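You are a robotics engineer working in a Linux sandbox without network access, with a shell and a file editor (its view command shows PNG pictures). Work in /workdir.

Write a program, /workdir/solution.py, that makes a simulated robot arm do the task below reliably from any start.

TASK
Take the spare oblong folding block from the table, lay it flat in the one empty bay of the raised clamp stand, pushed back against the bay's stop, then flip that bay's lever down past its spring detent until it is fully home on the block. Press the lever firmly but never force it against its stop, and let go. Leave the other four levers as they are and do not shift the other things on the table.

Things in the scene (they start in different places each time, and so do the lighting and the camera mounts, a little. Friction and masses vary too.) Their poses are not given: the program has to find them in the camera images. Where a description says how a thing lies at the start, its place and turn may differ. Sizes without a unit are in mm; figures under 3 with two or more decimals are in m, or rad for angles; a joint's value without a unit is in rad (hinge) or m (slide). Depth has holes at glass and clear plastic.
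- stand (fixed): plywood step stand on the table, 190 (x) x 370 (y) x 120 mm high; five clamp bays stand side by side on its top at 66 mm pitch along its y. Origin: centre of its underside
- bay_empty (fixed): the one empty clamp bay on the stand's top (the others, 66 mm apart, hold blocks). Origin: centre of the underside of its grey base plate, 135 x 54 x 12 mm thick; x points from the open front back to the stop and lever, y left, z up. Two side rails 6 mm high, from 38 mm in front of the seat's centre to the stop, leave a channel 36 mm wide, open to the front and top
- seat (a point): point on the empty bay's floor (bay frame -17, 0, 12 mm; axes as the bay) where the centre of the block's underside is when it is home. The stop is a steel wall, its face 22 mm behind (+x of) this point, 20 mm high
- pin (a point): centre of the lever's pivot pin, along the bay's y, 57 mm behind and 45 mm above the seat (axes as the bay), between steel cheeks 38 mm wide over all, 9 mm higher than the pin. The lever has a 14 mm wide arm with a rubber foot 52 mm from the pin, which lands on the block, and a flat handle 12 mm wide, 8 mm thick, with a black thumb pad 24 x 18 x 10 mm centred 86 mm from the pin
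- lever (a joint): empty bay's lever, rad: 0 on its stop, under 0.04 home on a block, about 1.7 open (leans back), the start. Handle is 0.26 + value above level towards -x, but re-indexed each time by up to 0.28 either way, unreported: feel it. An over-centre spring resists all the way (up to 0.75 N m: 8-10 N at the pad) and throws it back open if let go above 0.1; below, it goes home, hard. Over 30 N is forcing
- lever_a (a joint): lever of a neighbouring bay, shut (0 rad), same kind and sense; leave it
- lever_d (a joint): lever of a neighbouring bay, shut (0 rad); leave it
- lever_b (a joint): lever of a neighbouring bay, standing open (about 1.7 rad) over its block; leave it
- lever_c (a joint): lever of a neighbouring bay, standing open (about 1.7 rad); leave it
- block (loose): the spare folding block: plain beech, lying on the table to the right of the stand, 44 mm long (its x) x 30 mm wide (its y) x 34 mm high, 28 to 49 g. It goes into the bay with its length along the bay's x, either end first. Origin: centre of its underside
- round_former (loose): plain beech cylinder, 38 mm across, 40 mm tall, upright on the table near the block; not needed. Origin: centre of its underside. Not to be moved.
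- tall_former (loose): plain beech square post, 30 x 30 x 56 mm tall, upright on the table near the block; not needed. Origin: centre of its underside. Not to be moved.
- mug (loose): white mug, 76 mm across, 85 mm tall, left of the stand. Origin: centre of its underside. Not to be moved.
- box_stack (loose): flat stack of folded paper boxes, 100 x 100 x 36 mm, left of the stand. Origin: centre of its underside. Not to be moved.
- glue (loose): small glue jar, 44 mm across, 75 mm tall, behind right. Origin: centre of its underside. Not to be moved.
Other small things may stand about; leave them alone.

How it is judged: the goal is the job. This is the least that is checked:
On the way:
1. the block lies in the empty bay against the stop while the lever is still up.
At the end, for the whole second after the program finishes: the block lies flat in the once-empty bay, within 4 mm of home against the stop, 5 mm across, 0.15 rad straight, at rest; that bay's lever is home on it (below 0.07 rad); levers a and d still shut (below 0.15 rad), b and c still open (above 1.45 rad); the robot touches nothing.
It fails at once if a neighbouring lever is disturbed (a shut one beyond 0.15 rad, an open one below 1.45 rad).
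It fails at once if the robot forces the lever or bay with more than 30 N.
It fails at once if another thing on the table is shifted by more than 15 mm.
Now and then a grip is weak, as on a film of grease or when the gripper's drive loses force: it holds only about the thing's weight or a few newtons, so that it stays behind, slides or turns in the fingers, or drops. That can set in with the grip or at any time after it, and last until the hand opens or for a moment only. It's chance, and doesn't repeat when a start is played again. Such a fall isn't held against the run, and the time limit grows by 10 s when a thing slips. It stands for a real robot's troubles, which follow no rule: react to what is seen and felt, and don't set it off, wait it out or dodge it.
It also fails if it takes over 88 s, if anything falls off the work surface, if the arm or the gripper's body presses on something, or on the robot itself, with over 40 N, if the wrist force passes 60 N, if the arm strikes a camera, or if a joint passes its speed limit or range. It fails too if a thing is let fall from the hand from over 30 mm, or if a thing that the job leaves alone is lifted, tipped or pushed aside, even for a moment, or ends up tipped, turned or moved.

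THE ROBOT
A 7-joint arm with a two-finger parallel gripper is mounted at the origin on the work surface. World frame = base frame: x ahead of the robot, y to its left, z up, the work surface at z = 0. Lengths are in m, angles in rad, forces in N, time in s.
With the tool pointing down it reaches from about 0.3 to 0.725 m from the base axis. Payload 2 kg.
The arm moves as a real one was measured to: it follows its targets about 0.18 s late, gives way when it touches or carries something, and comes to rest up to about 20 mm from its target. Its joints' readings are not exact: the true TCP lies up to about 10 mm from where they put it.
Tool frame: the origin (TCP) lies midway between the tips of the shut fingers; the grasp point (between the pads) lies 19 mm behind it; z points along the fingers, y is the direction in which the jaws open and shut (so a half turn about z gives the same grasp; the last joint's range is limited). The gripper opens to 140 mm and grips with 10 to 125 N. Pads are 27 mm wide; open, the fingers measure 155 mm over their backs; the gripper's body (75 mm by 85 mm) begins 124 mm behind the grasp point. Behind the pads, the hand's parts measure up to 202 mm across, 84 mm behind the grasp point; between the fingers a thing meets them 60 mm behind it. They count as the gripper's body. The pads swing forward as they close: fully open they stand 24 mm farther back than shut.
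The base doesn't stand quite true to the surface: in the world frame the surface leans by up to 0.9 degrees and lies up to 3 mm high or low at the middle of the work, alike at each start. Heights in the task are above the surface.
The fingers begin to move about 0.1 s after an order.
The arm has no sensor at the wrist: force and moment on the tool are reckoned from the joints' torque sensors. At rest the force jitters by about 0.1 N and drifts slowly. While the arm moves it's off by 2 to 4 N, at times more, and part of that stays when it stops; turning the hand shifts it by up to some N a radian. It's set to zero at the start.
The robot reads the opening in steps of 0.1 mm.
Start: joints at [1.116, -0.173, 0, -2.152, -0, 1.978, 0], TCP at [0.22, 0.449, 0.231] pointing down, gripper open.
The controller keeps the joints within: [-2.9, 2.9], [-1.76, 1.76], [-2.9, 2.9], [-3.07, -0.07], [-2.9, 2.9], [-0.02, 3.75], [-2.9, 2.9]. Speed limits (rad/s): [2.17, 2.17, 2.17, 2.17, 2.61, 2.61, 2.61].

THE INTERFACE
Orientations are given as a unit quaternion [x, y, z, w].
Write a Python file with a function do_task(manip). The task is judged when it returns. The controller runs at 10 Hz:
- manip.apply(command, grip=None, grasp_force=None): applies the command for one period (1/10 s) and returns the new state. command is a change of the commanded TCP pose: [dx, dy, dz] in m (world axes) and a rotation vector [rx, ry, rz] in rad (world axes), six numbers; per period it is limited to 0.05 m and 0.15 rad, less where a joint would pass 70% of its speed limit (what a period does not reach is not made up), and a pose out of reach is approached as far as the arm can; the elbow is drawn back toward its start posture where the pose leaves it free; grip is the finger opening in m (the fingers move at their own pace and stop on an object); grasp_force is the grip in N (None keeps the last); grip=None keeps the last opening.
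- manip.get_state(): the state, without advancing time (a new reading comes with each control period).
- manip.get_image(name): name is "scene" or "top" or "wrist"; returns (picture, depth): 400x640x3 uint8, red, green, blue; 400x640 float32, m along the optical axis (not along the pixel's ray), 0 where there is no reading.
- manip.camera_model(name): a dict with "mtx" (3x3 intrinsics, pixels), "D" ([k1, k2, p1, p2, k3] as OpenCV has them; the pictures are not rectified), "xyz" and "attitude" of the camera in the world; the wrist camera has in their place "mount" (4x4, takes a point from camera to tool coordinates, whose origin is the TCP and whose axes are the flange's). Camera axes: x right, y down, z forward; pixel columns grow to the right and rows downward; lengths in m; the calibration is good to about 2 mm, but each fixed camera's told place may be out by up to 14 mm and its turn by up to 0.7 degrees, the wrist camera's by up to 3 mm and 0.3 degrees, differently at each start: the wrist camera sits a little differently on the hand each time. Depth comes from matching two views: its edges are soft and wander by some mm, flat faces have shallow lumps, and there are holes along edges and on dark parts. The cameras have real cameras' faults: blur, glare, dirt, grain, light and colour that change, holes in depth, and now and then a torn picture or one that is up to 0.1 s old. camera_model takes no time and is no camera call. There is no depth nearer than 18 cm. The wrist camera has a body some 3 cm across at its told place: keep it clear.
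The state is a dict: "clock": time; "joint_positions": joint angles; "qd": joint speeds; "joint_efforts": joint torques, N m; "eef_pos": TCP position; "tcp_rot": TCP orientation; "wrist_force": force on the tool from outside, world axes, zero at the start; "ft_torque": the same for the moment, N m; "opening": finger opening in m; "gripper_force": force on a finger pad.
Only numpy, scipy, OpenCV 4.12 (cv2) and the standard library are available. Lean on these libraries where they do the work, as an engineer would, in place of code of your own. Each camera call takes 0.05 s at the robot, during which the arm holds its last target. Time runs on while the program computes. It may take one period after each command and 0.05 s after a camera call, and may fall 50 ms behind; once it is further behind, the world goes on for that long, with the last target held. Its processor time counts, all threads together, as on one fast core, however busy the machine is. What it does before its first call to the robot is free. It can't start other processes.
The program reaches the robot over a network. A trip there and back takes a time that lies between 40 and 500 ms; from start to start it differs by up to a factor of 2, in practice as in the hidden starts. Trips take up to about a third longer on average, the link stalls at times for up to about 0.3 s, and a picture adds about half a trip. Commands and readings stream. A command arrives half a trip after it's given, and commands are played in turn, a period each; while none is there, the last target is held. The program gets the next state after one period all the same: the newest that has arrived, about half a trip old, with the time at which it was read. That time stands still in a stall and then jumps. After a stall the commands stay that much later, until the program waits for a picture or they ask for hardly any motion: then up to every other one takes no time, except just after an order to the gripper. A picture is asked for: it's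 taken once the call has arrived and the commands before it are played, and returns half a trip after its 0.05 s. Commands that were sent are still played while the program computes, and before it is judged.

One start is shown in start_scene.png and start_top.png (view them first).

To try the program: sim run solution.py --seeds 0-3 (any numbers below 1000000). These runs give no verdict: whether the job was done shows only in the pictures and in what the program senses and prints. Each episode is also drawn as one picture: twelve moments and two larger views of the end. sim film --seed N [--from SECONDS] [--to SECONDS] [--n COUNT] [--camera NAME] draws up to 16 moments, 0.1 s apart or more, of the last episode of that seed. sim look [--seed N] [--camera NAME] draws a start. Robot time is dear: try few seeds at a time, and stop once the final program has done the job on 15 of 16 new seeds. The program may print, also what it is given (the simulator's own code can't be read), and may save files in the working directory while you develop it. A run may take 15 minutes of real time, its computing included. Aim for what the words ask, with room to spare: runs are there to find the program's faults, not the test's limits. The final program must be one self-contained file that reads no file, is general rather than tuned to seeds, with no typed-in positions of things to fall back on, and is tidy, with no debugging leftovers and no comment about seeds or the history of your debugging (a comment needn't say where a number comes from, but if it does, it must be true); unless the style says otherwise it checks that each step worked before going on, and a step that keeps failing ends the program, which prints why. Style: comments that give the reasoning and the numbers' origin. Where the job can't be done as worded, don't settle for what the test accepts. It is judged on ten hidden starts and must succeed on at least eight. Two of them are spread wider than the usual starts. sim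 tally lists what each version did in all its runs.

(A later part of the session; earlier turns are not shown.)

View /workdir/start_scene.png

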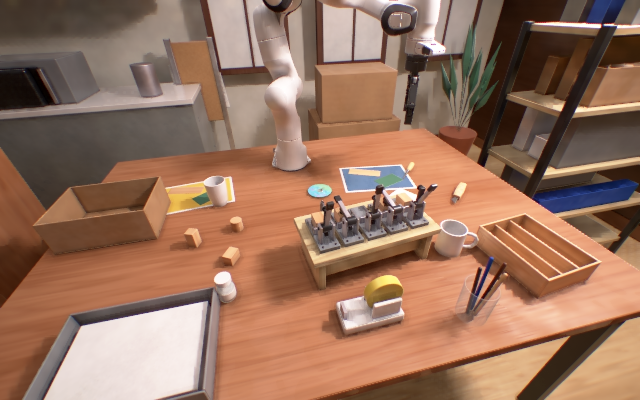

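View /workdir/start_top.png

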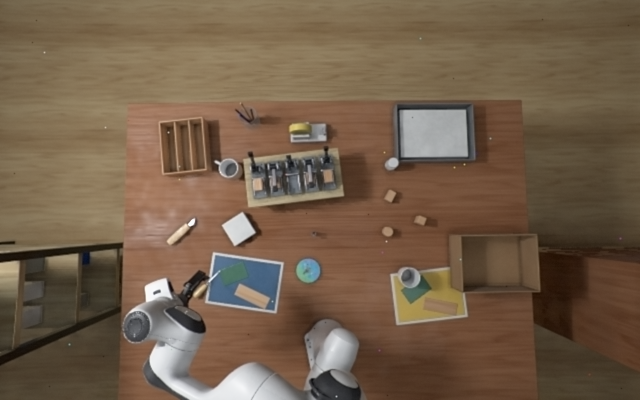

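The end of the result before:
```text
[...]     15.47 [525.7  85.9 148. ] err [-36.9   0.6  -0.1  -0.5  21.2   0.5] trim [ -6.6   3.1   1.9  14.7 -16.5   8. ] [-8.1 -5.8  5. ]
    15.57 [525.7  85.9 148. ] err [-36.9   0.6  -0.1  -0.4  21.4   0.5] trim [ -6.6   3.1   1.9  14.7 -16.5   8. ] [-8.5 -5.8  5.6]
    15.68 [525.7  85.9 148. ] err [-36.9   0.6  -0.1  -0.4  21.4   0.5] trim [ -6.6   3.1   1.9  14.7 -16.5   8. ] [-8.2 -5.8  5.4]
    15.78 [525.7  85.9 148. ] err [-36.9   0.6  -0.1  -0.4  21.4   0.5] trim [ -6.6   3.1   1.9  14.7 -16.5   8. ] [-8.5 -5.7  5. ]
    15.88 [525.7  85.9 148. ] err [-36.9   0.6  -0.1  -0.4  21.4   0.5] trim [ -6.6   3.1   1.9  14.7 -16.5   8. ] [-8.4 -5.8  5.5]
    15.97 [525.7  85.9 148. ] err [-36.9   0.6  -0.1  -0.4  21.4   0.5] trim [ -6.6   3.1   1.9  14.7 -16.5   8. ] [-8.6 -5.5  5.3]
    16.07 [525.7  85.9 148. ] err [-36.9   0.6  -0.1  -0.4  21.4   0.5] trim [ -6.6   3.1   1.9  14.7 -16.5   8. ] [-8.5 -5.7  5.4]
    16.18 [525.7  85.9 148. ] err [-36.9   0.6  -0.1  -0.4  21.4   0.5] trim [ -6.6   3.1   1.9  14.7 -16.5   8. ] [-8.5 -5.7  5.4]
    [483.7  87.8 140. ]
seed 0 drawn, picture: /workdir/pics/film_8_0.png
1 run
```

```bash
cd /workdir; cat > solution.py <<'E'
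"""Lay the spare block in the empty clamp bay and shut that bay's lever.

The top camera only shows roughly where the stand is. Everything finer is measured by
fitting box models to the wrist camera's depth: that camera rides on the hand, so the
error of the joint readings mostly cancels, and depth does not depend on the lighting.
Floor, stop and the end of the lever's travel are then found by touch.

Poses are 4x4 matrices. The "hand" frame is the tool frame turned half round its x, so
that its z points up when the fingers point down. The camera sits on its -x side.
Dimensions are from the task description unless a comment gives another source.
"""
import itertools

import cv2
import numpy as np
from numpy.linalg import inv, norm
from scipy.ndimage import uniform_filter1d
from scipy.optimize import least_squares
from scipy.spatial import cKDTree
from scipy.spatial.transform import Rotation

MM = 1e-3
PERIOD = 0.1


class Failure(Exception):
    """A step that cannot be put right; it ends the program."""


class Retry(Exception):
    """The block is not where it should be: look for it and start over with it."""


# ---------------------------------------------------------------- geometry

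def pose(xyz=(0, 0, 0), yaw=0.0, pitch=0.0, roll=0.0):
    T = np.eye(4)
    T[:3, :3] = Rotation.from_euler("ZYX", [yaw, pitch, roll]).as_matrix()
    T[:3, 3] = xyz
    return T


def shift(x=0.0, y=0.0, z=0.0):
    return pose((x, y, z))


def from_quat(xyz, quat):
    T = shift(*xyz)
    T[:3, :3] = Rotation.from_quat(quat).as_matrix()
    return T


def coords(T):
    """x, y, z, yaw, pitch, roll. Moves are interpolated in these, so the hand never
    turns through yaw = pi, where the last joint's range ends."""
    return np.r_[T[:3, 3], Rotation.from_matrix(T[:3, :3]).as_euler("ZYX")]


def from_coords(c):
    return pose(c[:3], *c[3:])


def difference(a, b):
    """The shift and rotation vector, in world axes, that take pose b to pose a."""
    return np.r_[a[:3, 3] - b[:3, 3], Rotation.from_matrix(a[:3, :3] @ b[:3, :3].T).as_rotvec()]


def displaced(T, change):
    result = shift(*(T[:3, 3] + change[:3]))
    result[:3, :3] = Rotation.from_rotvec(change[3:]).as_matrix() @ T[:3, :3]
    return result


def transform(T, points):
    return points @ T[:3, :3].T + T[:3, 3]


def box(x, y, z):
    """Lowest and highest corner, in m, from the three ranges in mm."""
    return np.array([x, y, z], float).T * MM


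def centred_box(size):
    return np.array([-size / 2, size / 2])


def box_distance(points, bounds):
    """Signed distance of points from a box, negative inside it."""
    beyond = np.maximum(bounds[0] - points, points - bounds[1])
    return norm(np.maximum(beyond, 0), axis=-1) + np.minimum(beyond.max(-1), 0)


def fit_plane(points):
    """A frame, z up, on the plane that most of the roughly level points lie in."""
    centre = np.median(points, axis=0)
    A = np.c_[points[:, :2] - centre[:2], np.ones(len(points))]
    plane = np.array([0, 0, centre[2]])
    for scale in np.array([10, 4, 2, 1.5]) * MM:
        weight = 1 / (1 + ((points[:, 2] - A @ plane) / scale) ** 2)
        plane = np.linalg.lstsq(A * weight[:, None], points[:, 2] * weight, rcond=None)[0]
    return pose((*centre[:2], plane[2]), pitch=-np.arctan(plane[0]), roll=np.arctan(plane[1]))


# ---------------------------------------------------------------- the things

BLOCK = np.array([44, 30, 34]) * MM     # a block's pose is that of its centre
STAND_HALF = np.array([95, 185]) * MM   # the stand's pose is that of its top's centre
STAND_HEIGHT = 120 * MM
BAY_Y = (np.arange(5) - 2) * 66 * MM
SEAT_IN_BAY = shift(-17 * MM, 0, 12 * MM)
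PIN_FROM_SEAT = shift(57 * MM, 0, 45 * MM)
HOME = shift(z=BLOCK[2] / 2)            # the block's pose at home, from the seat
PAD_RADIUS, PAD_END, PAD_TOP = 86 * MM, 98 * MM, 5 * MM     # the lever's thumb pad
MOST_OPEN = 1.7 + 0.26 + 0.28           # the handle's angle above level: open, at most
HIGHEST_SHUT = 0.1 + 0.26 + 0.28        # and at the detent, at most
LOWEST_SHUT = 0.26 - 0.28

# Plate, rails and stop. The outer sizes of rails and stop, and that the bays stand
# centred on the stand, come from fitting this model to wrist pictures.
BAY_BOXES = [box((-67.5, 67.5), (-27, 27), (0, 12)),
             box((-55, 5), (18, 23), (12, 18)),
             box((-55, 5), (-23, -18), (12, 18)),
             box((5, 10), (-23, 23), (12, 32))]
SEATED_BLOCK = box((-39, 5), (-15, 15), (12, 46))
TABLE_BOX = box((-900, 900), (-900, 900), (-10, 0))

FLIP = pose(roll=np.pi)                 # tool frame <-> hand frame
FINGER_HALF = 13.5 * MM                 # half a pad's width
GRIP_FORCE = 50.0                       # ample for a 10 N push with the block in hand
TIP_HEIGHT = 14 * MM    # over the block's underside: 8 above the rails, 20 of pad on it
OVER_LEVERS = 0.32      # TCP height that clears the open levers (0.275 m) with room


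def stand_boxes(empty=None):
    """The stand without its levers; with the four blocks once the empty bay is known."""
    boxes = [box((-95, 95), (-185, 185), (-15, 0))]
    for bay, y in enumerate(BAY_Y):
        parts = BAY_BOXES + ([SEATED_BLOCK] if empty not in (None, bay) else [])
        boxes += [part + [0, y, 0] for part in parts]
    return boxes


def hand_boxes(opening):
    """The room the hand takes, in steps from the fingertips up. The steps between the
    sizes given in the task, and the wrist's size, are estimates on the wide side."""
    half = opening / 2 / MM
    return [box((-14, 14), (-half - 8, half + 8), (0, 30)),
            box((-15, 15), (-half - 20, half + 20), (30, 55)),
            box((-19, 19), (-half - 32, half + 32), (55, 105)),
            box((-19, 19), (-72, 72), (105, 210)),
            box((-38, 38), (-43, 43), (140, 240)),
            box((-100, 55), (-55, 55), (205, 400))]


def clearance(hand, opening, obstacles):
    """Least distance between the hand and the obstacle points. The hand widens upwards,
    so this also holds for the way in and out along its axis."""
    local = transform(inv(hand), obstacles)
    local = local[norm(local[:, :2], axis=1) < 0.16]
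    return min(box_distance(local, part).min(initial=0.1) for part in hand_boxes(opening))


def wrist_distance(hand):
    """How far the arm is stretched, shoulder to wrist, with a Franka arm's dimensions:
    shoulder 0.333 m up, wrist 0.088 m to the side of the tool axis, about 0.35 m up it."""
    on_axis = transform(hand, np.array([0, 0, 0.35])) - [0, 0, 0.333]
    across = on_axis - hand[:3, 2] * (on_axis @ hand[:3, 2])
    return norm(on_axis - 0.088 * across / norm(across))


def reachable(hand):
    """Well short of the straight arm (0.72 m), the folded arm and the last joint's ends."""
    yaw = coords(hand)[3]
    return (0.27 < wrist_distance(hand) < 0.68 and abs(yaw) < 2.7
            and abs(yaw - np.arctan2(hand[1, 3], hand[0, 3])) < 2.55)


def least_lean(hand_at):
    """The least lean back (a negative pitch) that brings hand_at(pitch) within reach."""
    for pitch in np.arange(0, -0.61, -0.05):
        if wrist_distance(hand_at(pitch)) < 0.675:
            break
    return pitch


# ---------------------------------------------------------------- seeing

def pixel_rays(model):
    v, u = np.mgrid[:400, :640].astype(np.float32)
    xy = cv2.undistortPoints(np.dstack([u, v]).reshape(-1, 1, 2), model["mtx"], model["D"])
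    return np.dstack([xy.reshape(400, 640, 2), np.ones_like(u)])


def grow(mask, pixels):
    return cv2.dilate(mask.astype(np.uint8), np.ones((2 * pixels + 1,) * 2, np.uint8)) > 0


class View:
    """One depth picture with the pose of the camera that took it."""

    EDGE_BLUR = 1.7         # px; matches the depth edges in wrist pictures
    EDGE_WANDER = 1.5       # px; about how far those edges stray
    DEPTH_NOISE = 1.2 * MM  # 0.9 mm was measured on flat faces; the rest is for lumps
    CORNERS = np.array(list(itertools.product((0, 1), repeat=3)))

    def __init__(self, depth, model, rays, camera):
        # Filling the single-pixel holes keeps faces in one piece.
        self.depth = np.where(depth > 0, depth, cv2.medianBlur(depth, 3))
        self.valid = self.depth > 0
        self.K, self.rays, self.camera = model["mtx"], rays, camera

    def points(self, frame=np.eye(4)):
        """Every pixel's point in the given frame."""
        to_frame = (inv(frame) @ self.camera).astype(np.float32)
        return cv2.transform(self.rays * self.depth[..., None], to_frame[:3])

    def slope(self):
        """Steepness against the image plane; high where an edge smears the depth."""
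        dv, du = np.gradient(cv2.GaussianBlur(self.depth, (5, 5), 1.0))
        return np.hypot(du, dv) * self.K[0, 0] / np.maximum(self.depth, 0.1)

    def table(self):
        points = self.points()[::6, ::6][self.valid[::6, ::6]]
        points = points[np.abs(points[:, 2]) < 0.04]
        if len(points) < 200:
            raise Failure("the table is not in the picture")
        return fit_plane(points)

    def window(self, frame, bounds, margin):
        """The part of the picture that holds a box; the margin covers lens distortion."""
        p = transform(inv(self.camera) @ frame, bounds[self.CORNERS, [0, 1, 2]])
        uv = p[:, :2] / np.maximum(p[:, 2:], 0.01) * self.K.diagonal()[:2] + self.K[:2, 2]
        low = np.clip(uv.min(0) - margin, 0, [636, 396]).astype(int)
        high = np.clip(uv.max(0) + margin, low + 4, [640, 400]).astype(int)
        return np.s_[low[1]:high[1], low[0]:high[0]]

    def render(self, boxes, frame, backdrop=None):
        """The depth that boxes given in a frame would show, in front of a backdrop."""
        eye = (inv(frame) @ self.camera).astype(np.float32)
        depth = np.full_like(self.depth, 2.0) if backdrop is None else backdrop.copy()
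        for bounds in boxes:
            win = self.window(frame, bounds, 14)
            near, far = 0, 9
            for axis in range(3):
                per_metre = 1 / (self.rays[win] @ eye[axis, :3] + np.float32(1e-9))
                a, b = (np.float32(side - eye[axis, 3]) * per_metre for side in bounds[:, axis])
                near, far = np.maximum(near, np.minimum(a, b)), np.minimum(far, np.maximum(a, b))
            depth[win] = np.where(near < far, np.minimum(depth[win], near), depth[win])
        return depth

    def fit(self, boxes, frame, bounds, backdrop, usable, free=range(6)):
        """Move a model until its rendered depth matches the picture.

        Rendering, with the camera's blur, lets the smeared edges inform the fit, where
        they would bias a fit to points. Returns the frame and a misfit (about 0.3 when
        only noise is left). Only usable pixels that show the inside of bounds count.
        """
        free = list(free)
        for extra_blur in (4, 4, 2, 0, 0, 0):   # coarse first, to pull in from some mm off
            win = self.window(frame, bounds, 16)
            rendered = self.render(boxes, frame, backdrop)[win]
            want = cv2.GaussianBlur(rendered, (0, 0), self.EDGE_BLUR)
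            seen, rays, use = self.depth[win], self.rays[win], usable[win]
            if extra_blur:
                share = cv2.GaussianBlur(use.astype(np.float32), (0, 0), extra_blur) + 1e-6
                seen, want = (cv2.GaussianBlur(d * use, (0, 0), extra_blur) / share
                              for d in (seen, want))
            dv, du = np.gradient(want)
            eye = inv(frame) @ self.camera
            local = transform(eye, rays * want[..., None])
            use = use & np.all((local > bounds[0]) & (local < bounds[1]), axis=2)
            if use.sum() < 150:
                return frame, np.inf
            z, rays, du, dv = want[use], rays[use], du[use], dv[use]
            gu, gv = du * self.K[0, 0] / z, dv * self.K[1, 1] / z
            # The change of a pixel's depth for a small shift and turn of the model.
            normal = np.c_[-gu, -gv, 1 + gu * rays[:, 0] + gv * rays[:, 1]] @ eye[:3, :3].T
            jacobian = np.c_[normal, np.cross(local[use], normal)][:, free]
            noise = np.hypot(self.DEPTH_NOISE, self.EDGE_WANDER * np.hypot(du, dv))
            error = (seen[use] - z) / noise
            robust = 1 / np.sqrt(1 + (error / 2) ** 2)
            step = np.zeros(6)
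            step[free] = np.linalg.lstsq(jacobian * (robust / noise)[:, None], error * robust,
                                         rcond=None)[0]
            frame = frame @ displaced(np.eye(4), step)
        return frame, float(np.mean(np.log1p((error / 2) ** 2)))


def find_stand(view):
    """Rough pose of the stand: the best place for a raised rectangle with low surrounds."""
    cell, corner, shape = 5 * MM, np.array([0.15, -0.6]), (170, 240)   # what the arm can reach
    table = view.table()
    height = view.points(table)[view.valid][:, 2]
    index = np.floor((view.points()[view.valid][:, :2] - corner) / cell).astype(int)
    inside = np.all((index >= 0) & (index < shape), axis=1)
    grid = np.zeros(shape, np.float32)
    grid[tuple(index[inside & (height < 0.06)].T)] = -1
    grid[tuple(index[inside & (height > 0.1) & (height < 0.2)].T)] = 1

    offsets = np.dstack(np.mgrid[-48:49, -48:49]) * cell
    best = (-np.inf,)
    for yaw in np.arange(-0.9, 0.91, 0.03):     # its open front faces the robot
        beyond = (np.abs(offsets @ pose(yaw=yaw)[:2, :2]) - STAND_HALF).max(axis=2)
        template = np.where(beyond < 0, 1, np.where(beyond < 20 * MM, -1, 0)).astype(np.float32)
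        score = cv2.filter2D(grid, -1, template, borderType=cv2.BORDER_CONSTANT)
        at = np.unravel_index(score.argmax(), shape)
        best = max(best, (score[at] / np.abs(template).sum(), yaw, at))
    score, yaw, at = best
    if score < 0.4:
        raise Failure("no stand found")
    xy = corner + (np.array(at) + 0.5) * cell
    return table @ pose((*(xy - table[:2, 3]), STAND_HEIGHT), yaw)


def refine_stand(view, stand, empty):
    """Fit the fronts of the bays; levers and hand, above the blocks' tops, are left out."""
    usable = view.valid & ~grow(view.valid & (view.points(stand)[..., 2] > 54 * MM), 3)
    backdrop = view.render([TABLE_BOX], stand @ shift(z=-STAND_HEIGHT))
    fitted, misfit = view.fit(stand_boxes(empty), stand, box((-80, 20), (-175, 175), (-5, 50)),
                              backdrop, usable)
    return fitted if misfit < 0.9 else None


def find_empty_bay(view, stand):
    """The bay whose floor can be seen where the block belongs."""
    points = view.points(stand)[view.valid]
    points = points[box_distance(points, box((-32, -4), (-150, 150), (7, 17))) < 0]
    floor = np.array([np.sum(np.abs(points[:, 1] - y) < 10 * MM) for y in BAY_Y])
    second, first = np.sort(floor)[-2:]
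    return int(floor.argmax()) if first > max(60, 3 * second) else None


def handle_angle(view, pin):
    """The angle above level, towards -x, of the thumb pad's visible face, or None."""
    points = view.points(pin)[view.valid & (view.slope() < 4)]
    radius = np.hypot(points[:, 0], points[:, 2])
    angle = np.arctan2(points[:, 2], -points[:, 0])
    pad = ((np.abs(points[:, 1]) < 7 * MM) & (np.abs(radius - PAD_RADIUS) < 14 * MM)
           & (angle > LOWEST_SHUT - 0.1) & (angle < MOST_OPEN + 0.1))
    return float(np.median(angle[pad])) if pad.sum() > 30 else None


def block_sized_faces(view, backdrop, table):
    """Frames, x along the longer side, on the faces that stand out of the backdrop and
    could be a block's upper face."""
    mask = view.valid & (view.slope() < 1.0) & (view.depth < backdrop - 10 * MM)
    mask &= view.points(table)[..., 2] > 20 * MM
    count, labels, stats, _ = cv2.connectedComponentsWithStats(mask.astype(np.uint8), None, 4)
    world = view.points()
    for label in range(1, count):
        if not 60 < stats[label, cv2.CC_STAT_AREA] < 4000:
            continue
        points = world[labels == label]
        plane = fit_plane(points)
        centre, sides, angle = cv2.minAreaRect(
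            transform(inv(plane), points)[:, :2].astype(np.float32))
        if min(sides) > 14 * MM and max(sides) < 52 * MM:   # the blur eats up to 5 mm a side
            yield plane @ pose((*centre, 0), np.radians(angle + 90 * (sides[0] < sides[1])))


def fit_block(view, guess, backdrop, level):
    """Fit the block. On the table (level) only place and yaw are free, so that the misfit
    also tests the height."""
    up = np.abs(guess[2, :3]).argmax()
    free = [axis for axis in range(3) if axis != up] + [3 + up] if level else range(6)
    shape = centred_box(BLOCK)
    usable = view.valid & grow(view.render([shape], guess) < 2, 5)
    return view.fit([shape], guess, centred_box(BLOCK + 16 * MM), backdrop, usable, free)


def measure_hold(view, hand, expected):
    """The block's pose in the hand. The pads fix all but x, z and pitch, so a rectangle
    is fitted to the profile seen between them. None if no block is seen there."""
    points = view.points(hand)[view.valid & (view.slope() < 6)]
    points = points[(np.abs(points[:, 1]) < 8 * MM) & (norm(points, axis=1) < 45 * MM)][::3]
    if len(points) < 60:
        return None

    def distances(p):
        local = transform(inv(pose((p[0], 0, p[1]), pitch=p[2])), points)
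        return box_distance(local, centred_box(BLOCK)) / MM

    x, _, z, _, pitch, _ = coords(expected)
    for turn in (0, 0.4, -0.4, 0.8, -0.8):
        fit = least_squares(distances, [x, z, pitch + turn], loss="cauchy",
                            x_scale=[MM, MM, 0.03], max_nfev=25)
        if np.mean(np.abs(fit.fun) < 1.5) > 0.7:
            return pose((fit.x[0], 0, fit.x[1]), pitch=fit.x[2])
    return None


# ---------------------------------------------------------------- moving

class Arm:
    """Moves the hand by goal poses.

    In trials joint friction left the hand up to 6 mm and 0.02 rad off its target, and it
    gave way by about 1 mm per N vertically and 2 mm per N radially. So the target sent
    is the goal plus a trim that integrates the measured error, and forces are built up
    slowly by letting the goal run ahead of the hand.
    """

    GAIN = 0.22         # per period; settled in 1 to 2 s without hunting in trials
    KNOCK = 24.0        # N; more than any step needs, less than the 30 N of forcing

    def __init__(self, manip, rays):
        self.manip, self.rays = manip, rays
        self.state = manip.get_state()
        self.hand = self.goal = self.sent = self.read_hand()
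        self.trim = np.zeros(6)
        self.mount = FLIP @ manip.camera_model("wrist")["mount"]
        self.fresh, self.speed = False, 0.0
        self.held_width = None

    @property
    def force(self):
        return np.asarray(self.state["wrist_force"])

    def read_hand(self):
        return from_quat(self.state["eef_pos"], self.state["tcp_rot"]) @ FLIP

    def take(self, state):
        elapsed = state["clock"] - self.state["clock"]
        self.state, before = state, self.hand
        self.hand = self.read_hand()
        self.fresh = elapsed > PERIOD / 4   # the clock stands still while the link stalls
        if self.fresh:
            self.speed = norm(self.hand[:3, 3] - before[:3, 3]) / elapsed

    def tick(self, goal=None, **gripper):
        """One control period. Raises Retry as soon as the fingers close on nothing."""
        if goal is not None:
            self.goal = goal
        target = displaced(self.goal, self.trim)
        self.take(self.manip.apply(difference(target, self.sent), **gripper))
        self.sent = target
        if self.held_width and self.state["opening"] < self.held_width - 8 * MM:
            self.held_width = None
            raise Retry("the block slipped out of the fingers")

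    def correct(self, error):
        """Integrate an error. The limits stop the trim winding up against a contact."""
        if self.fresh:
            limit = np.repeat([20 * MM, 0.05], 3)
            self.trim = np.clip(self.trim + self.GAIN * error, -limit, limit)

    def wait(self, periods):
        for _ in range(periods):
            self.tick()

    def travel(self, *waypoints, speed=0.3, opening=None):
        """A free move with rounded corners, eased so as not to set the arm swinging."""
        knots = np.array([coords(p) for p in (self.goal, *waypoints)])
        legs = np.diff(knots, axis=0)
        # 1 rad/s keeps the joints under the 70% at which the controller cuts commands.
        durations = np.maximum(norm(legs[:, :3], axis=1) / speed, norm(legs[:, 3:], axis=1) / 1.0)
        times = np.r_[0, np.cumsum(durations + 1e-3)]
        samples = np.arange(-0.4, times[-1] + 0.5, PERIOD)
        path = np.array([np.interp(samples, times, column) for column in knots.T]).T
        for width in (5, 3):
            path = uniform_filter1d(path, width, axis=0, mode="nearest")
        before = self.force
        for c in path[2:-1]:
            self.trim *= 0.85       # a trim only suits the motion it was learnt in
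            self.tick(from_coords(c), grip=opening)
            if norm(self.force - before) > self.KNOCK:
                self.relax()
                raise Failure("the hand ran into something")
        self.goal = waypoints[-1]

    def settle(self, tolerance):
        """Trim until the hand rests within tolerance of the goal."""
        self.wait(2)                # the arm's own lag is not an error
        for _ in range(40):
            error = difference(self.goal, self.hand)
            if norm(error[:3]) < tolerance and norm(error[3:]) < 0.015 and self.speed < 8 * MM:
                return
            self.correct(error)
            self.tick()
        if norm(error[:3]) > 3 * tolerance:
            raise Failure(f"the hand stays {norm(error[:3]) / MM:.0f} mm from its goal")

    def follow(self, waypoints, speed, until=None):
        """Move along a polyline, trimming only the error across it, so that a contact
        ahead builds up force no faster than the speed dictates. True if until() ended it.
        The speed may be a function, asked each period."""
        knots = np.array([coords(p) for p in waypoints])
        lengths = np.r_[0, np.cumsum(norm(np.diff(knots[:, :3], axis=0), axis=1) + 1e-9)]
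        along = np.linspace(0, lengths[-1], int(lengths[-1] / (0.5 * MM)) + 2)
        path = np.array([np.interp(along, lengths, column) for column in knots.T]).T
        tangents = np.gradient(path[:, :3], along, axis=0)
        done, before = 0.0, self.force
        while done < lengths[-1]:
            nearest = norm(path[:, :3] - self.hand[:3, 3], axis=1).argmin()
            error = difference(from_coords(path[nearest]), self.hand)
            error[:3] -= tangents[nearest] * (error[:3] @ tangents[nearest])
            self.correct(error)
            if self.fresh:          # never push on blind
                done += (speed() if callable(speed) else speed) * PERIOD
            self.tick(from_coords(path[min(along.searchsorted(done), len(path) - 1)]))
            if until and until():
                return True
            if norm(self.force - before) > self.KNOCK:
                self.relax()
                raise Failure("the hand met more resistance than it should")
        return False

    def touch(self, start, direction, distance, force, speed):
        """Move from start until the hand stalls against the given force. The force reading
        alone is off by a few N in motion, hence the stall."""
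        before = self.force
        return self.follow(
            [start, shift(*(direction * distance)) @ start], speed,
            lambda: (before - self.force) @ direction > force and self.speed < speed / 3)

    def relax(self):
        """Take the load off a contact: bring the goal back to where the hand is."""
        start, end = coords(self.goal), coords(self.hand)
        for share in (0.4, 0.8, 1.0):
            self.tick(from_coords(start + share * (end - start)))

    def grip(self, opening):
        """Move the fingers and wait until they stand. They start 0.1 s after the order."""
        self.held_width = None
        self.tick(grip=opening, grasp_force=GRIP_FORCE)
        for waited in range(20):
            last = self.state["opening"]
            self.tick()
            now = self.state["opening"]
            if abs(now - opening) < MM or (waited > 3 and self.fresh and abs(now - last) < 0.2 * MM):
                break
        return now

    def look(self):
        """A wrist picture, taken at rest since it may be 0.1 s older than the pose."""
        calm = 0
        for _ in range(20):
            self.tick()
            calm = calm + self.fresh if self.speed < 5 * MM else 0
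            if calm >= 2:
                break
        depth = self.manip.get_image("wrist")[1]
        self.take(self.manip.get_state())
        return View(depth, self.manip.camera_model("wrist"), self.rays, self.hand @ self.mount)


# ---------------------------------------------------------------- the job

class Job:
    def __init__(self, manip):
        self.manip = manip
        self.arm = Arm(manip, pixel_rays(manip.camera_model("wrist")))
        self.stand = self.empty = self.open_angle = None
        self.stand_points = None    # what the hand must keep clear of on the stand
        self.survey = None          # the table as seen when the block was first found
        self.other_faces = []       # block-sized things that are known not to be the block

    def say(self, text):
        print(f"{self.arm.state['clock']:5.1f} s  {text}")

    @property
    def seat(self):
        return self.stand @ shift(y=BAY_Y[self.empty]) @ SEAT_IN_BAY

    def run(self):
        self.measure_stand()
        block = self.find_block(self.table_lookouts())
        for _ in range(6):
            try:
                block = self.move_block(block)
                if self.is_home(block):
                    break
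            except Retry as trouble:
                self.say(trouble)
                block = self.find_block(self.lookouts_after_loss())
                if self.is_home(block):
                    break
        else:
            raise Failure("the block could not be seated in six tries")
        self.shut_lever()

    # ---- looking

    def overlook(self, xy, yaw=None):
        """A pose above the levers from which the camera has the point xy in mid picture."""
        yaw = coords(self.stand)[3] if yaw is None else yaw
        xy = xy * max(1, 0.33 / norm(xy))   # the arm does not reach in much nearer

        def hand_at(pitch):
            return pose((*xy, OVER_LEVERS), yaw) @ pose((0.2 * np.tan(pitch), 0, 0), pitch=pitch)
        return hand_at(least_lean(hand_at))

    def go_over(self, hand, opening=None):
        """Travel to a pose by way of the height above the levers."""
        start = self.arm.goal
        rise, drop = (max(0, OVER_LEVERS - p[2, 3]) / p[2, 2] for p in (start, hand))
        self.arm.travel(start @ shift(z=rise), hand @ shift(z=drop), hand, opening=opening)

    def measure_stand(self):
        model = self.manip.camera_model("top")
        self.stand = find_stand(View(self.manip.get_image("top")[1], model, pixel_rays(model),
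                                     from_quat(model["xyz"], model["attitude"])))
        for attempt in range(3):
            # The top camera was up to 35 mm off in trials, so the search is repeated here.
            self.go_over(self.overlook(self.stand[:2, 3] + 15 * MM * attempt))
            view = self.arm.look()
            self.centre_camera(view)
            self.stand = find_stand(view)
            self.empty = find_empty_bay(view, self.stand)
            fitted = None if self.empty is None else refine_stand(view, self.stand, self.empty)
            if fitted is not None and find_empty_bay(view, fitted) == self.empty:
                break
        else:
            raise Failure("the empty bay could not be made out")
        self.stand = fitted
        self.open_angle = handle_angle(view, self.seat @ PIN_FROM_SEAT)
        seen = transform(inv(fitted), self.solid_points(view))
        seen = seen[box_distance(seen, box((-95, 130), (-185, 185), (5, 165))) < 0]
        top = np.mgrid[-95:96:5, -185:186:5, 0:1].reshape(3, -1).T * MM
        self.stand_points = transform(fitted, np.r_[top, seen])
        self.say(f"bay {self.empty + 1} from the right is empty")

    def centre_camera(self, view):
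        """The open pads' inner faces lie evenly about y = 0. How far they seem not to is
        the sideways error of the camera's told place, up to 3 mm: as much as the
        channel's whole play."""
        points = view.points(self.arm.hand)[view.valid]
        points = points[box_distance(points, box((-5, 9), (-80, 80), (27, 45))) < 0]
        sides = [points[side * points[:, 1] > 60 * MM, 1] for side in (1, -1)]
        if min(map(len, sides)) > 30:
            offset = np.mean([np.median(side) for side in sides])
            self.arm.mount = shift(y=-offset) @ self.arm.mount
            view.camera = self.arm.hand @ self.arm.mount

    def solid_points(self, view):
        """The picture's points without the fingers and the smear along edges."""
        keep = view.valid & (view.slope() < 3) & (view.points(self.arm.hand)[..., 2] < -10 * MM)
        return view.points()[::2, ::2][keep[::2, ::2]]

    def table_lookouts(self):
        """Places to the right of the stand. One picture covers about 0.9 by 0.5 m."""
        right = transform(self.stand, np.array([0, -STAND_HALF[1], 0]))[1]
        mid_reach = 0.5
        return [np.array([mid_reach + dx, right - dy])
                for dx, dy in ((0, 0.15), (0.12, 0.15), (-0.12, 0.15), (0, 0.35))]

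    def lookouts_after_loss(self):
        """Where the block was last held, then round the stand."""
        around = [(-0.17, 0, 0), (0, 0, 0), (-0.1, -0.3, 0), (-0.1, 0.3, 0)]
        places = transform(self.stand, np.array(around))[:, :2]
        here = self.arm.hand[:2, 3]
        return [here, *sorted(places, key=lambda p: norm(p - here)), *self.table_lookouts()[:2]]

    def backdrop(self, view, table):
        return view.render(stand_boxes(self.empty), self.stand, view.render([TABLE_BOX], table))

    def on_table(self, block):
        return transform(inv(self.stand), block[:3, 3])[2] < -STAND_HEIGHT / 2

    def find_block(self, lookouts):
        for xy in lookouts:
            self.go_over(self.overlook(xy), opening=0.14)
            block = self.detect_block(self.arm.look())
            if block is not None:
                return block
        raise Failure("the block is nowhere to be seen")

    def detect_block(self, view):
        """Try the block, each way up, on every face of about its size; keep the best fit.
        Also notes the obstacles round it."""
        table = view.table()
        backdrop = self.backdrop(view, table)
        first = self.survey is None
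        # Flat, on its side, on end, with the height of each. It starts flat.
        ways_up = [(pose(), BLOCK[2]), (pose(roll=np.pi / 2), BLOCK[1]),
                   (pose(pitch=np.pi / 2), BLOCK[0])][:1 if first else 3]
        faces = [face for face in block_sized_faces(view, backdrop, table)
                 if all(norm(face[:3, 3] - other) > 15 * MM for other in self.other_faces)]
        best, least = None, 0.8
        for face, (turn, height) in itertools.product(faces, ways_up):
            x, y, z, yaw = coords(inv(table) @ face)[:4]
            level = abs(z - height) < 3 * MM
            if level:
                guess = table @ pose((x, y, height / 2), yaw) @ turn
            elif not first and not self.on_table(face):
                guess = face @ shift(z=-height / 2) @ turn
            else:
                continue
            block, misfit = fit_block(view, guess, backdrop, level)
            # Off the table the height tells nothing, and flat is by far the likeliest.
            misfit += 0.1 * (not level and height != BLOCK[2])
            if misfit < least:
                best, least = block, misfit
        if best is None:
            return None

        points = self.solid_points(view)
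        points = points[box_distance(transform(inv(best), points), centred_box(BLOCK)) > 6 * MM]
        raised = transform(inv(table), points)[:, 2] > 6 * MM
        self.obstacles = np.r_[points[raised], self.stand_points]
        if first:
            self.survey = table, points[~raised], self.obstacles
            self.other_faces = [face[:3, 3] for face in faces
                                if norm(face[:3, 3] - best[:3, 3]) > 30 * MM]
        return best

    def is_home(self, block):
        """Flat on the floor and against the stop, to about half of what the task allows."""
        local = inv(self.seat @ HOME) @ block
        x, y, z = local[:3, 3]
        home = (abs(x) < 2.5 * MM and abs(y) < 4.5 * MM and abs(z) < 2.5 * MM
                and abs(local[0, 0]) > np.cos(0.11) and abs(local[2, 2]) > np.cos(0.11))
        self.say(f"the block lies {x / MM:.1f}, {y / MM:.1f}, {z / MM:.1f} mm from home")
        return home

    # ---- the block

    def move_block(self, block):
        """Take the block to the bay, or, if it cannot be gripped for that as it lies, to a
        free place on the table. Returns its pose as seen afterwards."""
        up = np.abs(block[2, :3]).argmax()
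        if up == 2:
            # It goes in gripped across its width. The hand keeps the lean it gripped with,
            # so that must suit the reach to the bay, and never be towards the lever.
            lean = least_lean(lambda pitch: self.seat @ pose((0, 0, 0.05), pitch=pitch))
            grasp = self.plan_grasp(block, [1], lean - np.array([0, 0.15, 0.3, 0.45]))
            if grasp:
                return self.insert(self.pick(block, *grasp))
            grasp, turn = self.plan_grasp(block, [0], [0, -0.2, -0.4]), 0
        else:
            # Gripped leaning forward and put down leaning back, it makes a quarter turn.
            grasp, turn = self.plan_grasp(block, [1 - up], [0.79, 0.6, 0.95, 0.45]), np.pi / 2
            if not grasp:
                grasp, turn = self.plan_grasp(block, [1 - up, 2], [0, -0.2, -0.4]), 0
        if not grasp:
            raise Failure("there is no room to grip the block")
        self.say("moving the block to a free place first")
        return self.set_down(self.pick(block, *grasp), turn)

    def plan_grasp(self, block, jaw_axes, pitches):
        """The roomiest grasp across one of the block's axes, as (hand in the block's frame,
        width, opening), or None. Beyond 15 mm of room, less lean and less turn win."""
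        up = np.abs(block[2, :3]).argmax()
        options = []
        for axis, sign, pitch, gap in itertools.product(jaw_axes, (1, -1), pitches, (11, 7)):
            z, y = np.eye(3)[up] * np.sign(block[2, up]), np.eye(3)[axis] * sign
            upright = np.eye(4)
            upright[:3, :3] = np.c_[np.cross(y, z), y, z]
            # Leaning lowers a corner of the pads. A block that is to be turned over is held
            # at its centre, so that the pads clear the table both ways up.
            lift = TIP_HEIGHT - BLOCK[up] / 2 + FINGER_HALF * abs(np.sin(pitch))
            grasp = upright @ pose((0, 0, 0 if pitch > 0 else lift), pitch=pitch)
            hand, opening = block @ grasp, BLOCK[axis] + 2 * gap * MM
            room = clearance(hand, opening, self.obstacles) / MM
            if room > 4 and reachable(hand) and reachable(hand @ shift(z=0.1)):
                score = (min(room, 15) + gap - 10 * abs(pitch - pitches[0])
                         - abs(coords(hand)[3] - coords(self.stand)[3]))
                options.append((score, grasp, BLOCK[axis], opening))
        return max(options, key=lambda option: option[0])[1:] if options else None

    def pick(self, block, grasp, width, opening):
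        """Grip the block and lift it clear. Returns the block's pose in the hand."""
        arm = self.arm
        above = grasp @ shift(z=0.07)
        self.go_over(block @ above, opening=opening + 20 * MM)
        view = arm.look()           # a second look, from where the hand will go down
        table = view.table()
        guess, level = block.copy(), self.on_table(block)
        if level:
            height = BLOCK[np.abs(block[2, :3]).argmax()]
            guess[2, 3] -= transform(inv(table), block[:3, 3])[2] - height / 2
        block, misfit = fit_block(view, guess, self.backdrop(view, table), level)
        if misfit > 0.9:
            raise Retry("the block does not look as expected from close by")

        arm.tick(grip=opening)
        before = arm.force
        blocked = arm.follow([arm.goal, block @ grasp @ shift(z=0.05), block @ grasp], 0.05,
                             lambda: (arm.force - before) @ arm.hand[:3, 2] > 7)
        if blocked:
            self.let_go(opening)
            raise Retry("the fingers met something on the way down")
        arm.settle(2 * MM)
        gripped = arm.grip(0.0)
        hold = inv(arm.hand) @ block
        if abs(gripped - width) > 2 * MM or arm.state["gripper_force"] < GRIP_FORCE / 4:
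            force = arm.state["gripper_force"]
            self.let_go(opening)
            raise Retry(f"a bad grip: {gripped / MM:.1f} mm wide with {force:.0f} N")
        arm.held_width = gripped
        arm.follow([arm.goal, shift(z=0.02) @ arm.goal, shift(z=0.02) @ arm.goal @ shift(z=0.03)],
                   0.08)
        self.say("the block is in the hand")
        return hold

    def let_go(self, opening):
        """Unload, open and draw the fingers straight out."""
        arm = self.arm
        arm.relax()
        arm.grip(opening)
        arm.follow([arm.goal, arm.goal @ shift(z=0.05)], 0.07)

    def carry_to(self, hand):
        """Carry the block round the front of the stand, just above the bays' floors: there
        it passes over no lever, and if it drops it lands where it can be picked up."""
        start, end = (coords(inv(self.stand) @ p) for p in (self.arm.goal, hand))
        lane = max(-STAND_HALF[0] - 0.07, 0.32 - self.stand[0, 3])      # 0.32 m: least reach
        # If the lane has to lie over the stand, it must clear the shut levers' pads.
        height = max(end[2], 0.06 if lane < -0.1 else 0.14)
        waypoints = []
        if start[2] < height:
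            waypoints.append(self.arm.goal @ shift(z=(height - start[2]) / self.arm.goal[2, 2]))
            start = coords(inv(self.stand) @ waypoints[0])
        if abs(start[1] - end[1]) > 30 * MM:
            turned = (start[3:] + end[3:]) / 2
            waypoints += [self.stand @ pose((min(lane, start[0]), start[1], height), *turned),
                          self.stand @ pose((lane, end[1], height), *end[3:])]
        self.arm.travel(*waypoints, hand, speed=0.22)

    def insert(self, hold):
        """Lower the held block into the channel, slide it to the stop, let go and look."""
        arm = self.arm
        # Either end may go first, and the pads have squared and centred the block.
        x, _, z = hold[:3, 3]
        up = hold[:3, 2] * np.sign(hold[2, 2])
        hold = pose((x, 0, z), pitch=np.arctan2(up[0], up[2]))
        short = 10 * MM             # lands this far before the stop, well within the rails

        def hand_for(aside, height):
            return self.seat @ shift(-short, aside, height) @ HOME @ inv(hold)

        self.carry_to(hand_for(0, 0.035))
        for aside in np.array([0, 2.5, -2.5]) * MM:     # if it lands on a rail, try beside
            view = arm.look()
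            hold = self.check_hold(view, hold)
            fitted = refine_stand(view, self.stand, self.empty)
            if fitted is not None and norm(fitted[:3, 3] - self.stand[:3, 3]) < 15 * MM:
                self.stand = fitted
            arm.follow([arm.goal, hand_for(aside, 0.018)], 0.04)
            arm.settle(1.5 * MM)
            down = -self.seat[:3, 2]
            landed = arm.touch(arm.goal, down, 0.045, force=3, speed=0.02)
            height = (inv(self.seat @ HOME) @ arm.hand @ hold)[2, 3]
            self.say(f"touched down {height / MM:.1f} mm above the floor")
            arm.relax()
            if landed and height < 3.5 * MM:            # the rails are 6 mm high
                break
            arm.follow([arm.goal, hand_for(0, 0.035)], 0.05)
        else:
            raise Failure("the block does not go down into the channel")
        # 8 N is more than the floor's friction and the reading's error together.
        arm.touch(arm.goal, self.seat[:3, 0], 0.06, force=8, speed=0.03)
        self.let_go(BLOCK[1] + 18 * MM)
        return self.inspect_bay()

    def check_hold(self, view, expected):
        """The hold as it is now. A block that has slid or turned too far to go in with the
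        fingers clear of rails and stop is put down and gripped afresh."""
        hold = measure_hold(view, self.arm.hand, expected)
        if hold is not None:
            x, _, z, _, pitch, _ = coords(HOME @ inv(hold))     # the hand, from the seat
            if -0.75 < pitch < 0.2 and x < 9 * MM and z - FINGER_HALF * abs(np.sin(pitch)) > 8 * MM:
                return hold
        arm = self.arm
        arm.touch(arm.goal, -self.seat[:3, 2], 0.07, force=3, speed=0.025)
        self.let_go(BLOCK[1] + 18 * MM)
        raise Retry("the block has moved in the fingers")

    def inspect_bay(self):
        """Measure block and bay in one picture, so that the camera's errors cancel."""
        self.go_over(self.overlook(self.seat[:2, 3] + 20 * MM * self.seat[:2, 0]), opening=0.1)
        view = self.arm.look()
        fitted = refine_stand(view, self.stand, self.empty)
        if fitted is not None:
            self.stand = fitted
        block = self.detect_block(view)
        if block is None:
            raise Retry("the block is not to be seen in the bay")
        return block

    def set_down(self, hold, turn):
        """Put the block on a free part of the table, turned about the jaws' axis."""
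        arm = self.arm
        table, bare, obstacles = self.survey
        lean = coords(arm.goal)[4] - turn
        up = (pose(pitch=lean) @ hold)[2, :3]
        height = BLOCK[np.abs(up).argmax()] / 2 - (pose(pitch=lean) @ hold)[2, 3]
        spots = bare[::40]
        spots = spots[cKDTree(obstacles[:, :2]).query(spots[:, :2])[0] > 0.07]
        spots = spots[np.abs(norm(spots[:, :2], axis=1) - 0.5) < 0.12]      # mid reach
        spots = spots[np.argsort(norm(spots - arm.hand[:3, 3], axis=1))][:150]
        yaws = sorted(coords(self.stand)[3] + np.array([0, 0.5, -0.5]) * np.pi,
                      key=lambda yaw: abs(yaw - coords(arm.goal)[3]))
        for spot, yaw in itertools.product(spots, yaws):
            hand = pose(spot + [0, 0, height], yaw, lean)
            if reachable(hand) and clearance(hand, 0.07, obstacles[::3]) > 25 * MM:
                break
        else:
            raise Failure("there is no free place for the block")

        # Beside the stand it need only pass over the 56 mm post and the like.
        cruise = 0.13 if self.on_table(arm.goal @ shift(z=-0.05)) else OVER_LEVERS
        start = arm.goal @ shift(z=max(0, cruise - arm.goal[2, 3]) / arm.goal[2, 2])
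        arm.travel(start, shift(z=cruise - hand[2, 3]) @ hand, shift(z=0.025) @ hand, speed=0.22)
        arm.wait(3)
        if not arm.touch(arm.goal, -table[:3, 2], 0.06, force=3, speed=0.025):
            raise Failure("the table was not felt under the block")
        self.let_go(arm.state["opening"] + 24 * MM)
        return self.find_block([hand[:2, 3], *self.table_lookouts()])

    # ---- the lever

    def shut_lever(self):
        for force in (14, 17, 19):
            self.sweep_lever(force)
            self.go_over(self.overlook(self.seat[:2, 3] + 20 * MM * self.seat[:2, 0]), opening=0.1)
            # The spring leaves the lever either home or wide open, never in between.
            view = self.arm.look()
            angle = handle_angle(view, self.seat @ PIN_FROM_SEAT)
            if angle is None:
                angle = handle_angle(self.arm.look(), self.seat @ PIN_FROM_SEAT)
            if angle is None:
                raise Failure("the lever was pressed but cannot be seen")
            if angle < HIGHEST_SHUT + 0.1:
                self.say(f"the lever is home, its handle {angle:.2f} rad above level")
                return
            self.say("the lever sprang back open")
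        raise Failure("the lever does not stay down")

    def pusher(self, angle, pitch):
        """The hand pose in which the shut fingers push the pad at this handle angle.

        While the handle leans back more than the fingers do, their front face pushes on
        the pad's end; after that their tips' front edge presses the pad's middle. The
        edge stays at one radius, so it hardly slides.
        """
        outward = np.array([-np.cos(angle), 0, np.sin(angle)])
        top = np.array([np.sin(angle), 0, np.cos(angle)])
        lean = pose(pitch=pitch)
        if angle > np.pi / 2 + pitch:
            edge = PAD_END * outward + PAD_TOP * top - (PAD_END - PAD_RADIUS + 3 * MM) * lean[:3, 2]
        else:
            edge = (PAD_RADIUS - 3 * MM) * outward + PAD_TOP * top
        return self.seat @ PIN_FROM_SEAT @ shift(*edge) @ lean @ shift(x=FINGER_HALF)

    def sweep_lever(self, force):
        """Push the handle round until it stands still under the given force, then let go.

        The spring takes 8 to 10 N and the reading is up to 4 N off, so a stall at 14 N
        is the end of the travel; the 0.3 s of lag add some 4 N, still far from 30 N.
        """
        arm = self.arm
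        # The face seen is 0.06 rad ahead of the handle's middle; the rest is margin.
        first = MOST_OPEN if self.open_angle is None else min(MOST_OPEN, self.open_angle + 0.12)
        pitch = least_lean(lambda p: self.pusher(first, p) @ shift(15 * MM, 0, 0.03))
        behind = self.pusher(first, pitch) @ shift(x=15 * MM)
        self.go_over(behind, opening=0.0)
        arm.settle(3 * MM)

        pin = self.seat @ PIN_FROM_SEAT
        before = arm.force

        def angle():
            edge = transform(inv(pin) @ arm.hand, np.array([-FINGER_HALF, 0, 0]))
            return np.arctan2(edge[2], -edge[0]) - PAD_TOP / PAD_RADIUS

        def load():
            return (arm.force - before) @ pin[:3, :3] @ [np.sin(angle()), 0, np.cos(angle())]

        def pressed():
            return angle() < HIGHEST_SHUT + 0.1 and load() > force and arm.speed < 5 * MM

        # The path runs on past the lowest handle by as much as the arm gives way.
        arc = [self.pusher(a, pitch) for a in np.linspace(first, LOWEST_SHUT, 40)]
        path = [behind, *arc, shift(*(-0.05 * pin[:3, 2])) @ arc[-1]]
        felt = arm.follow(path, lambda: 0.05 if angle() > HIGHEST_SHUT + 0.2 else 0.016, pressed)
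        arm.wait(4)
        self.say(f"pressed with {load():.0f} N at {angle():.2f} rad" if felt
                 else "the end of the lever's travel was not felt")
        arm.relax()
        arm.follow([arm.goal, arm.goal @ shift(z=0.04)], 0.07)


def do_task(manip):
    job = Job(manip)
    try:
        job.run()
        job.say("done")
    except Failure as reason:
        job.say(f"stopped: {reason}")
E
cat > hook.py <<'E'

# ---- development recorder
import pickle as _pk, traceback as _tb
_do=do_task
_REC={'ticks':[],'views':[],'fits':[]}
_t=Arm.tick
def _tick(self,*a,**k):
    try: _t(self,*a,**k)
    finally: _REC['ticks'].append((self.goal,self.trim.copy(),self.state))
Arm.tick=_tick
_l=Arm.look
def _look(self):
    v=_l(self); _REC['views'].append((v.depth,v.camera,self.hand,self.state)); return v
Arm.look=_look
_f=View.fit
def _fit(self,boxes,*a,**k):
    r=_f(self,boxes,*a,**k); print('      fit',len(boxes),np.round(coords(r[0])*1000,1),round(r[1],2)); return r
View.fit=_fit
_m=measure_hold
def measure_hold(v,h,e):
    r=_m(v,h,e); print('      hold',np.round(coords(e)*1000,1),None if r is None else np.round(coords(r)*1000,1)); return r
_J=Job.__init__
def _ji(self,m): _J(self,m); _REC['job']=self
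Job.__init__=_ji
def do_task(manip):
    np.set_printoptions(suppress=True,linewidth=200)
    try: _do(manip)
    except Exception: print(_tb.format_exc())
    j=_REC.pop('job'); _REC['stand']=j.stand;_REC['empty']=j.empty;_REC['model']=manip.camera_model('wrist')
    name='d/r_%d_%d.pkl'%(j.stand[0,3]*1000,j.stand[1,3]*1000)
    print(name,'open',j.open_angle,'mount y',j.arm.mount[1,3]*1000); _pk.dump(_REC,open(name,'wb'))
E
cat > go.sh <<'E'
cat solution.py hook.py $2 > dev.py; sim run dev.py --seeds $1
E
bash go.sh 0
```

```text
seed 0: ran (67.46 s, 0.89 s of it while the program computed)
  peaks (forces smoothed over 0.04 s; joint_speed as a share of its limit): {'wrist_N': 5.79, 'joint_speed': 0.44}
  printed:
          fit 25 [504.2 151.8 127.9 -45.6 -14.9  -3.6] 0.11
      3.4 s  bay 2 from the right is empty
          fit 1 [ 423.4 -432.6   21.2  440.1    0.3   -6.9] 0.09
          fit 1 [ 424.9 -426.2   15.7  513.1    0.8   -6.8] 0.08
     14.8 s  a bad grip: 27.6 mm wide with 52 N
          fit 1 [ 421.8 -433.2   16.7  542.3   10.3   -2.3] 0.07
     17.3 s  the block lies -40.3, -521.8, -141.5 mm from home
          fit 1 [ 426.3 -427.7   15.7  515.2   10.3   -2.5] 0.08
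     25.9 s  a bad grip: 27.5 mm wide with 52 N
          fit 1 [ 422.9 -436.9   16.6  469.6   10.1   -3.4] 0.09
          fit 1 [ 783.8   35.3    8.3 3016.6   -6.5 1579.3] 1.46
     28.7 s  the block lies -39.1, -525.3, -141.6 mm from home
          fit 1 [ 427.2 -430.7   15.6  469.4   10.1   -3.4] 0.07
     35.5 s  a bad grip: 27.6 mm wide with 52 N
          fit 1 [ 424.  -438.3   16.7  464.3   10.3   -3.5] 0.09
          fit 1 [ 784.2   35.7    8.3 2730.9   -4.  1580.9] 1.37
     37.9 s  the block lies -37.9, -526.8, -141.5 mm from home
          fit 1 [ 428.  -432.3   15.6  457.9   10.3   -3.5] 0.07
     44.5 s  a bad grip: 27.6 mm wide with 52 N
          fit 1 [ 424.8 -439.7   16.6  469.1   10.4   -3.4] 0.09
          fit 1 [  783.7    34.2     8.1 -2918.5    -9.2  1576.7] 1.58
     47.1 s  the block lies -37.0, -528.1, -141.6 mm from home
          fit 1 [ 429.5 -433.6   15.6  448.5   10.3   -3.7] 0.08
     54.2 s  a bad grip: 27.6 mm wide with 52 N
          fit 1 [ 425.6 -440.9   16.6  442.6   10.3   -3.8] 0.07
     56.8 s  the block lies -36.1, -529.2, -141.6 mm from home
          fit 1 [ 429.8 -435.7   15.6  434.    10.3   -3.9] 0.08
     63.3 s  a bad grip: 29.7 mm wide with 8 N
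          fit 1 [ 426.6 -443.2   16.5  463.9   10.1   -3.4] 0.08
     66.1 s  the block lies -35.0, -531.5, -141.7 mm from home
     66.1 s  stopped: the block could not be seated in six tries
    d/r_504_151.pkl open 1.9202919006347656 mount y 8.529042705644715
seed 0 drawn, picture: /workdir/pics/film_9_0.png
1 run
```

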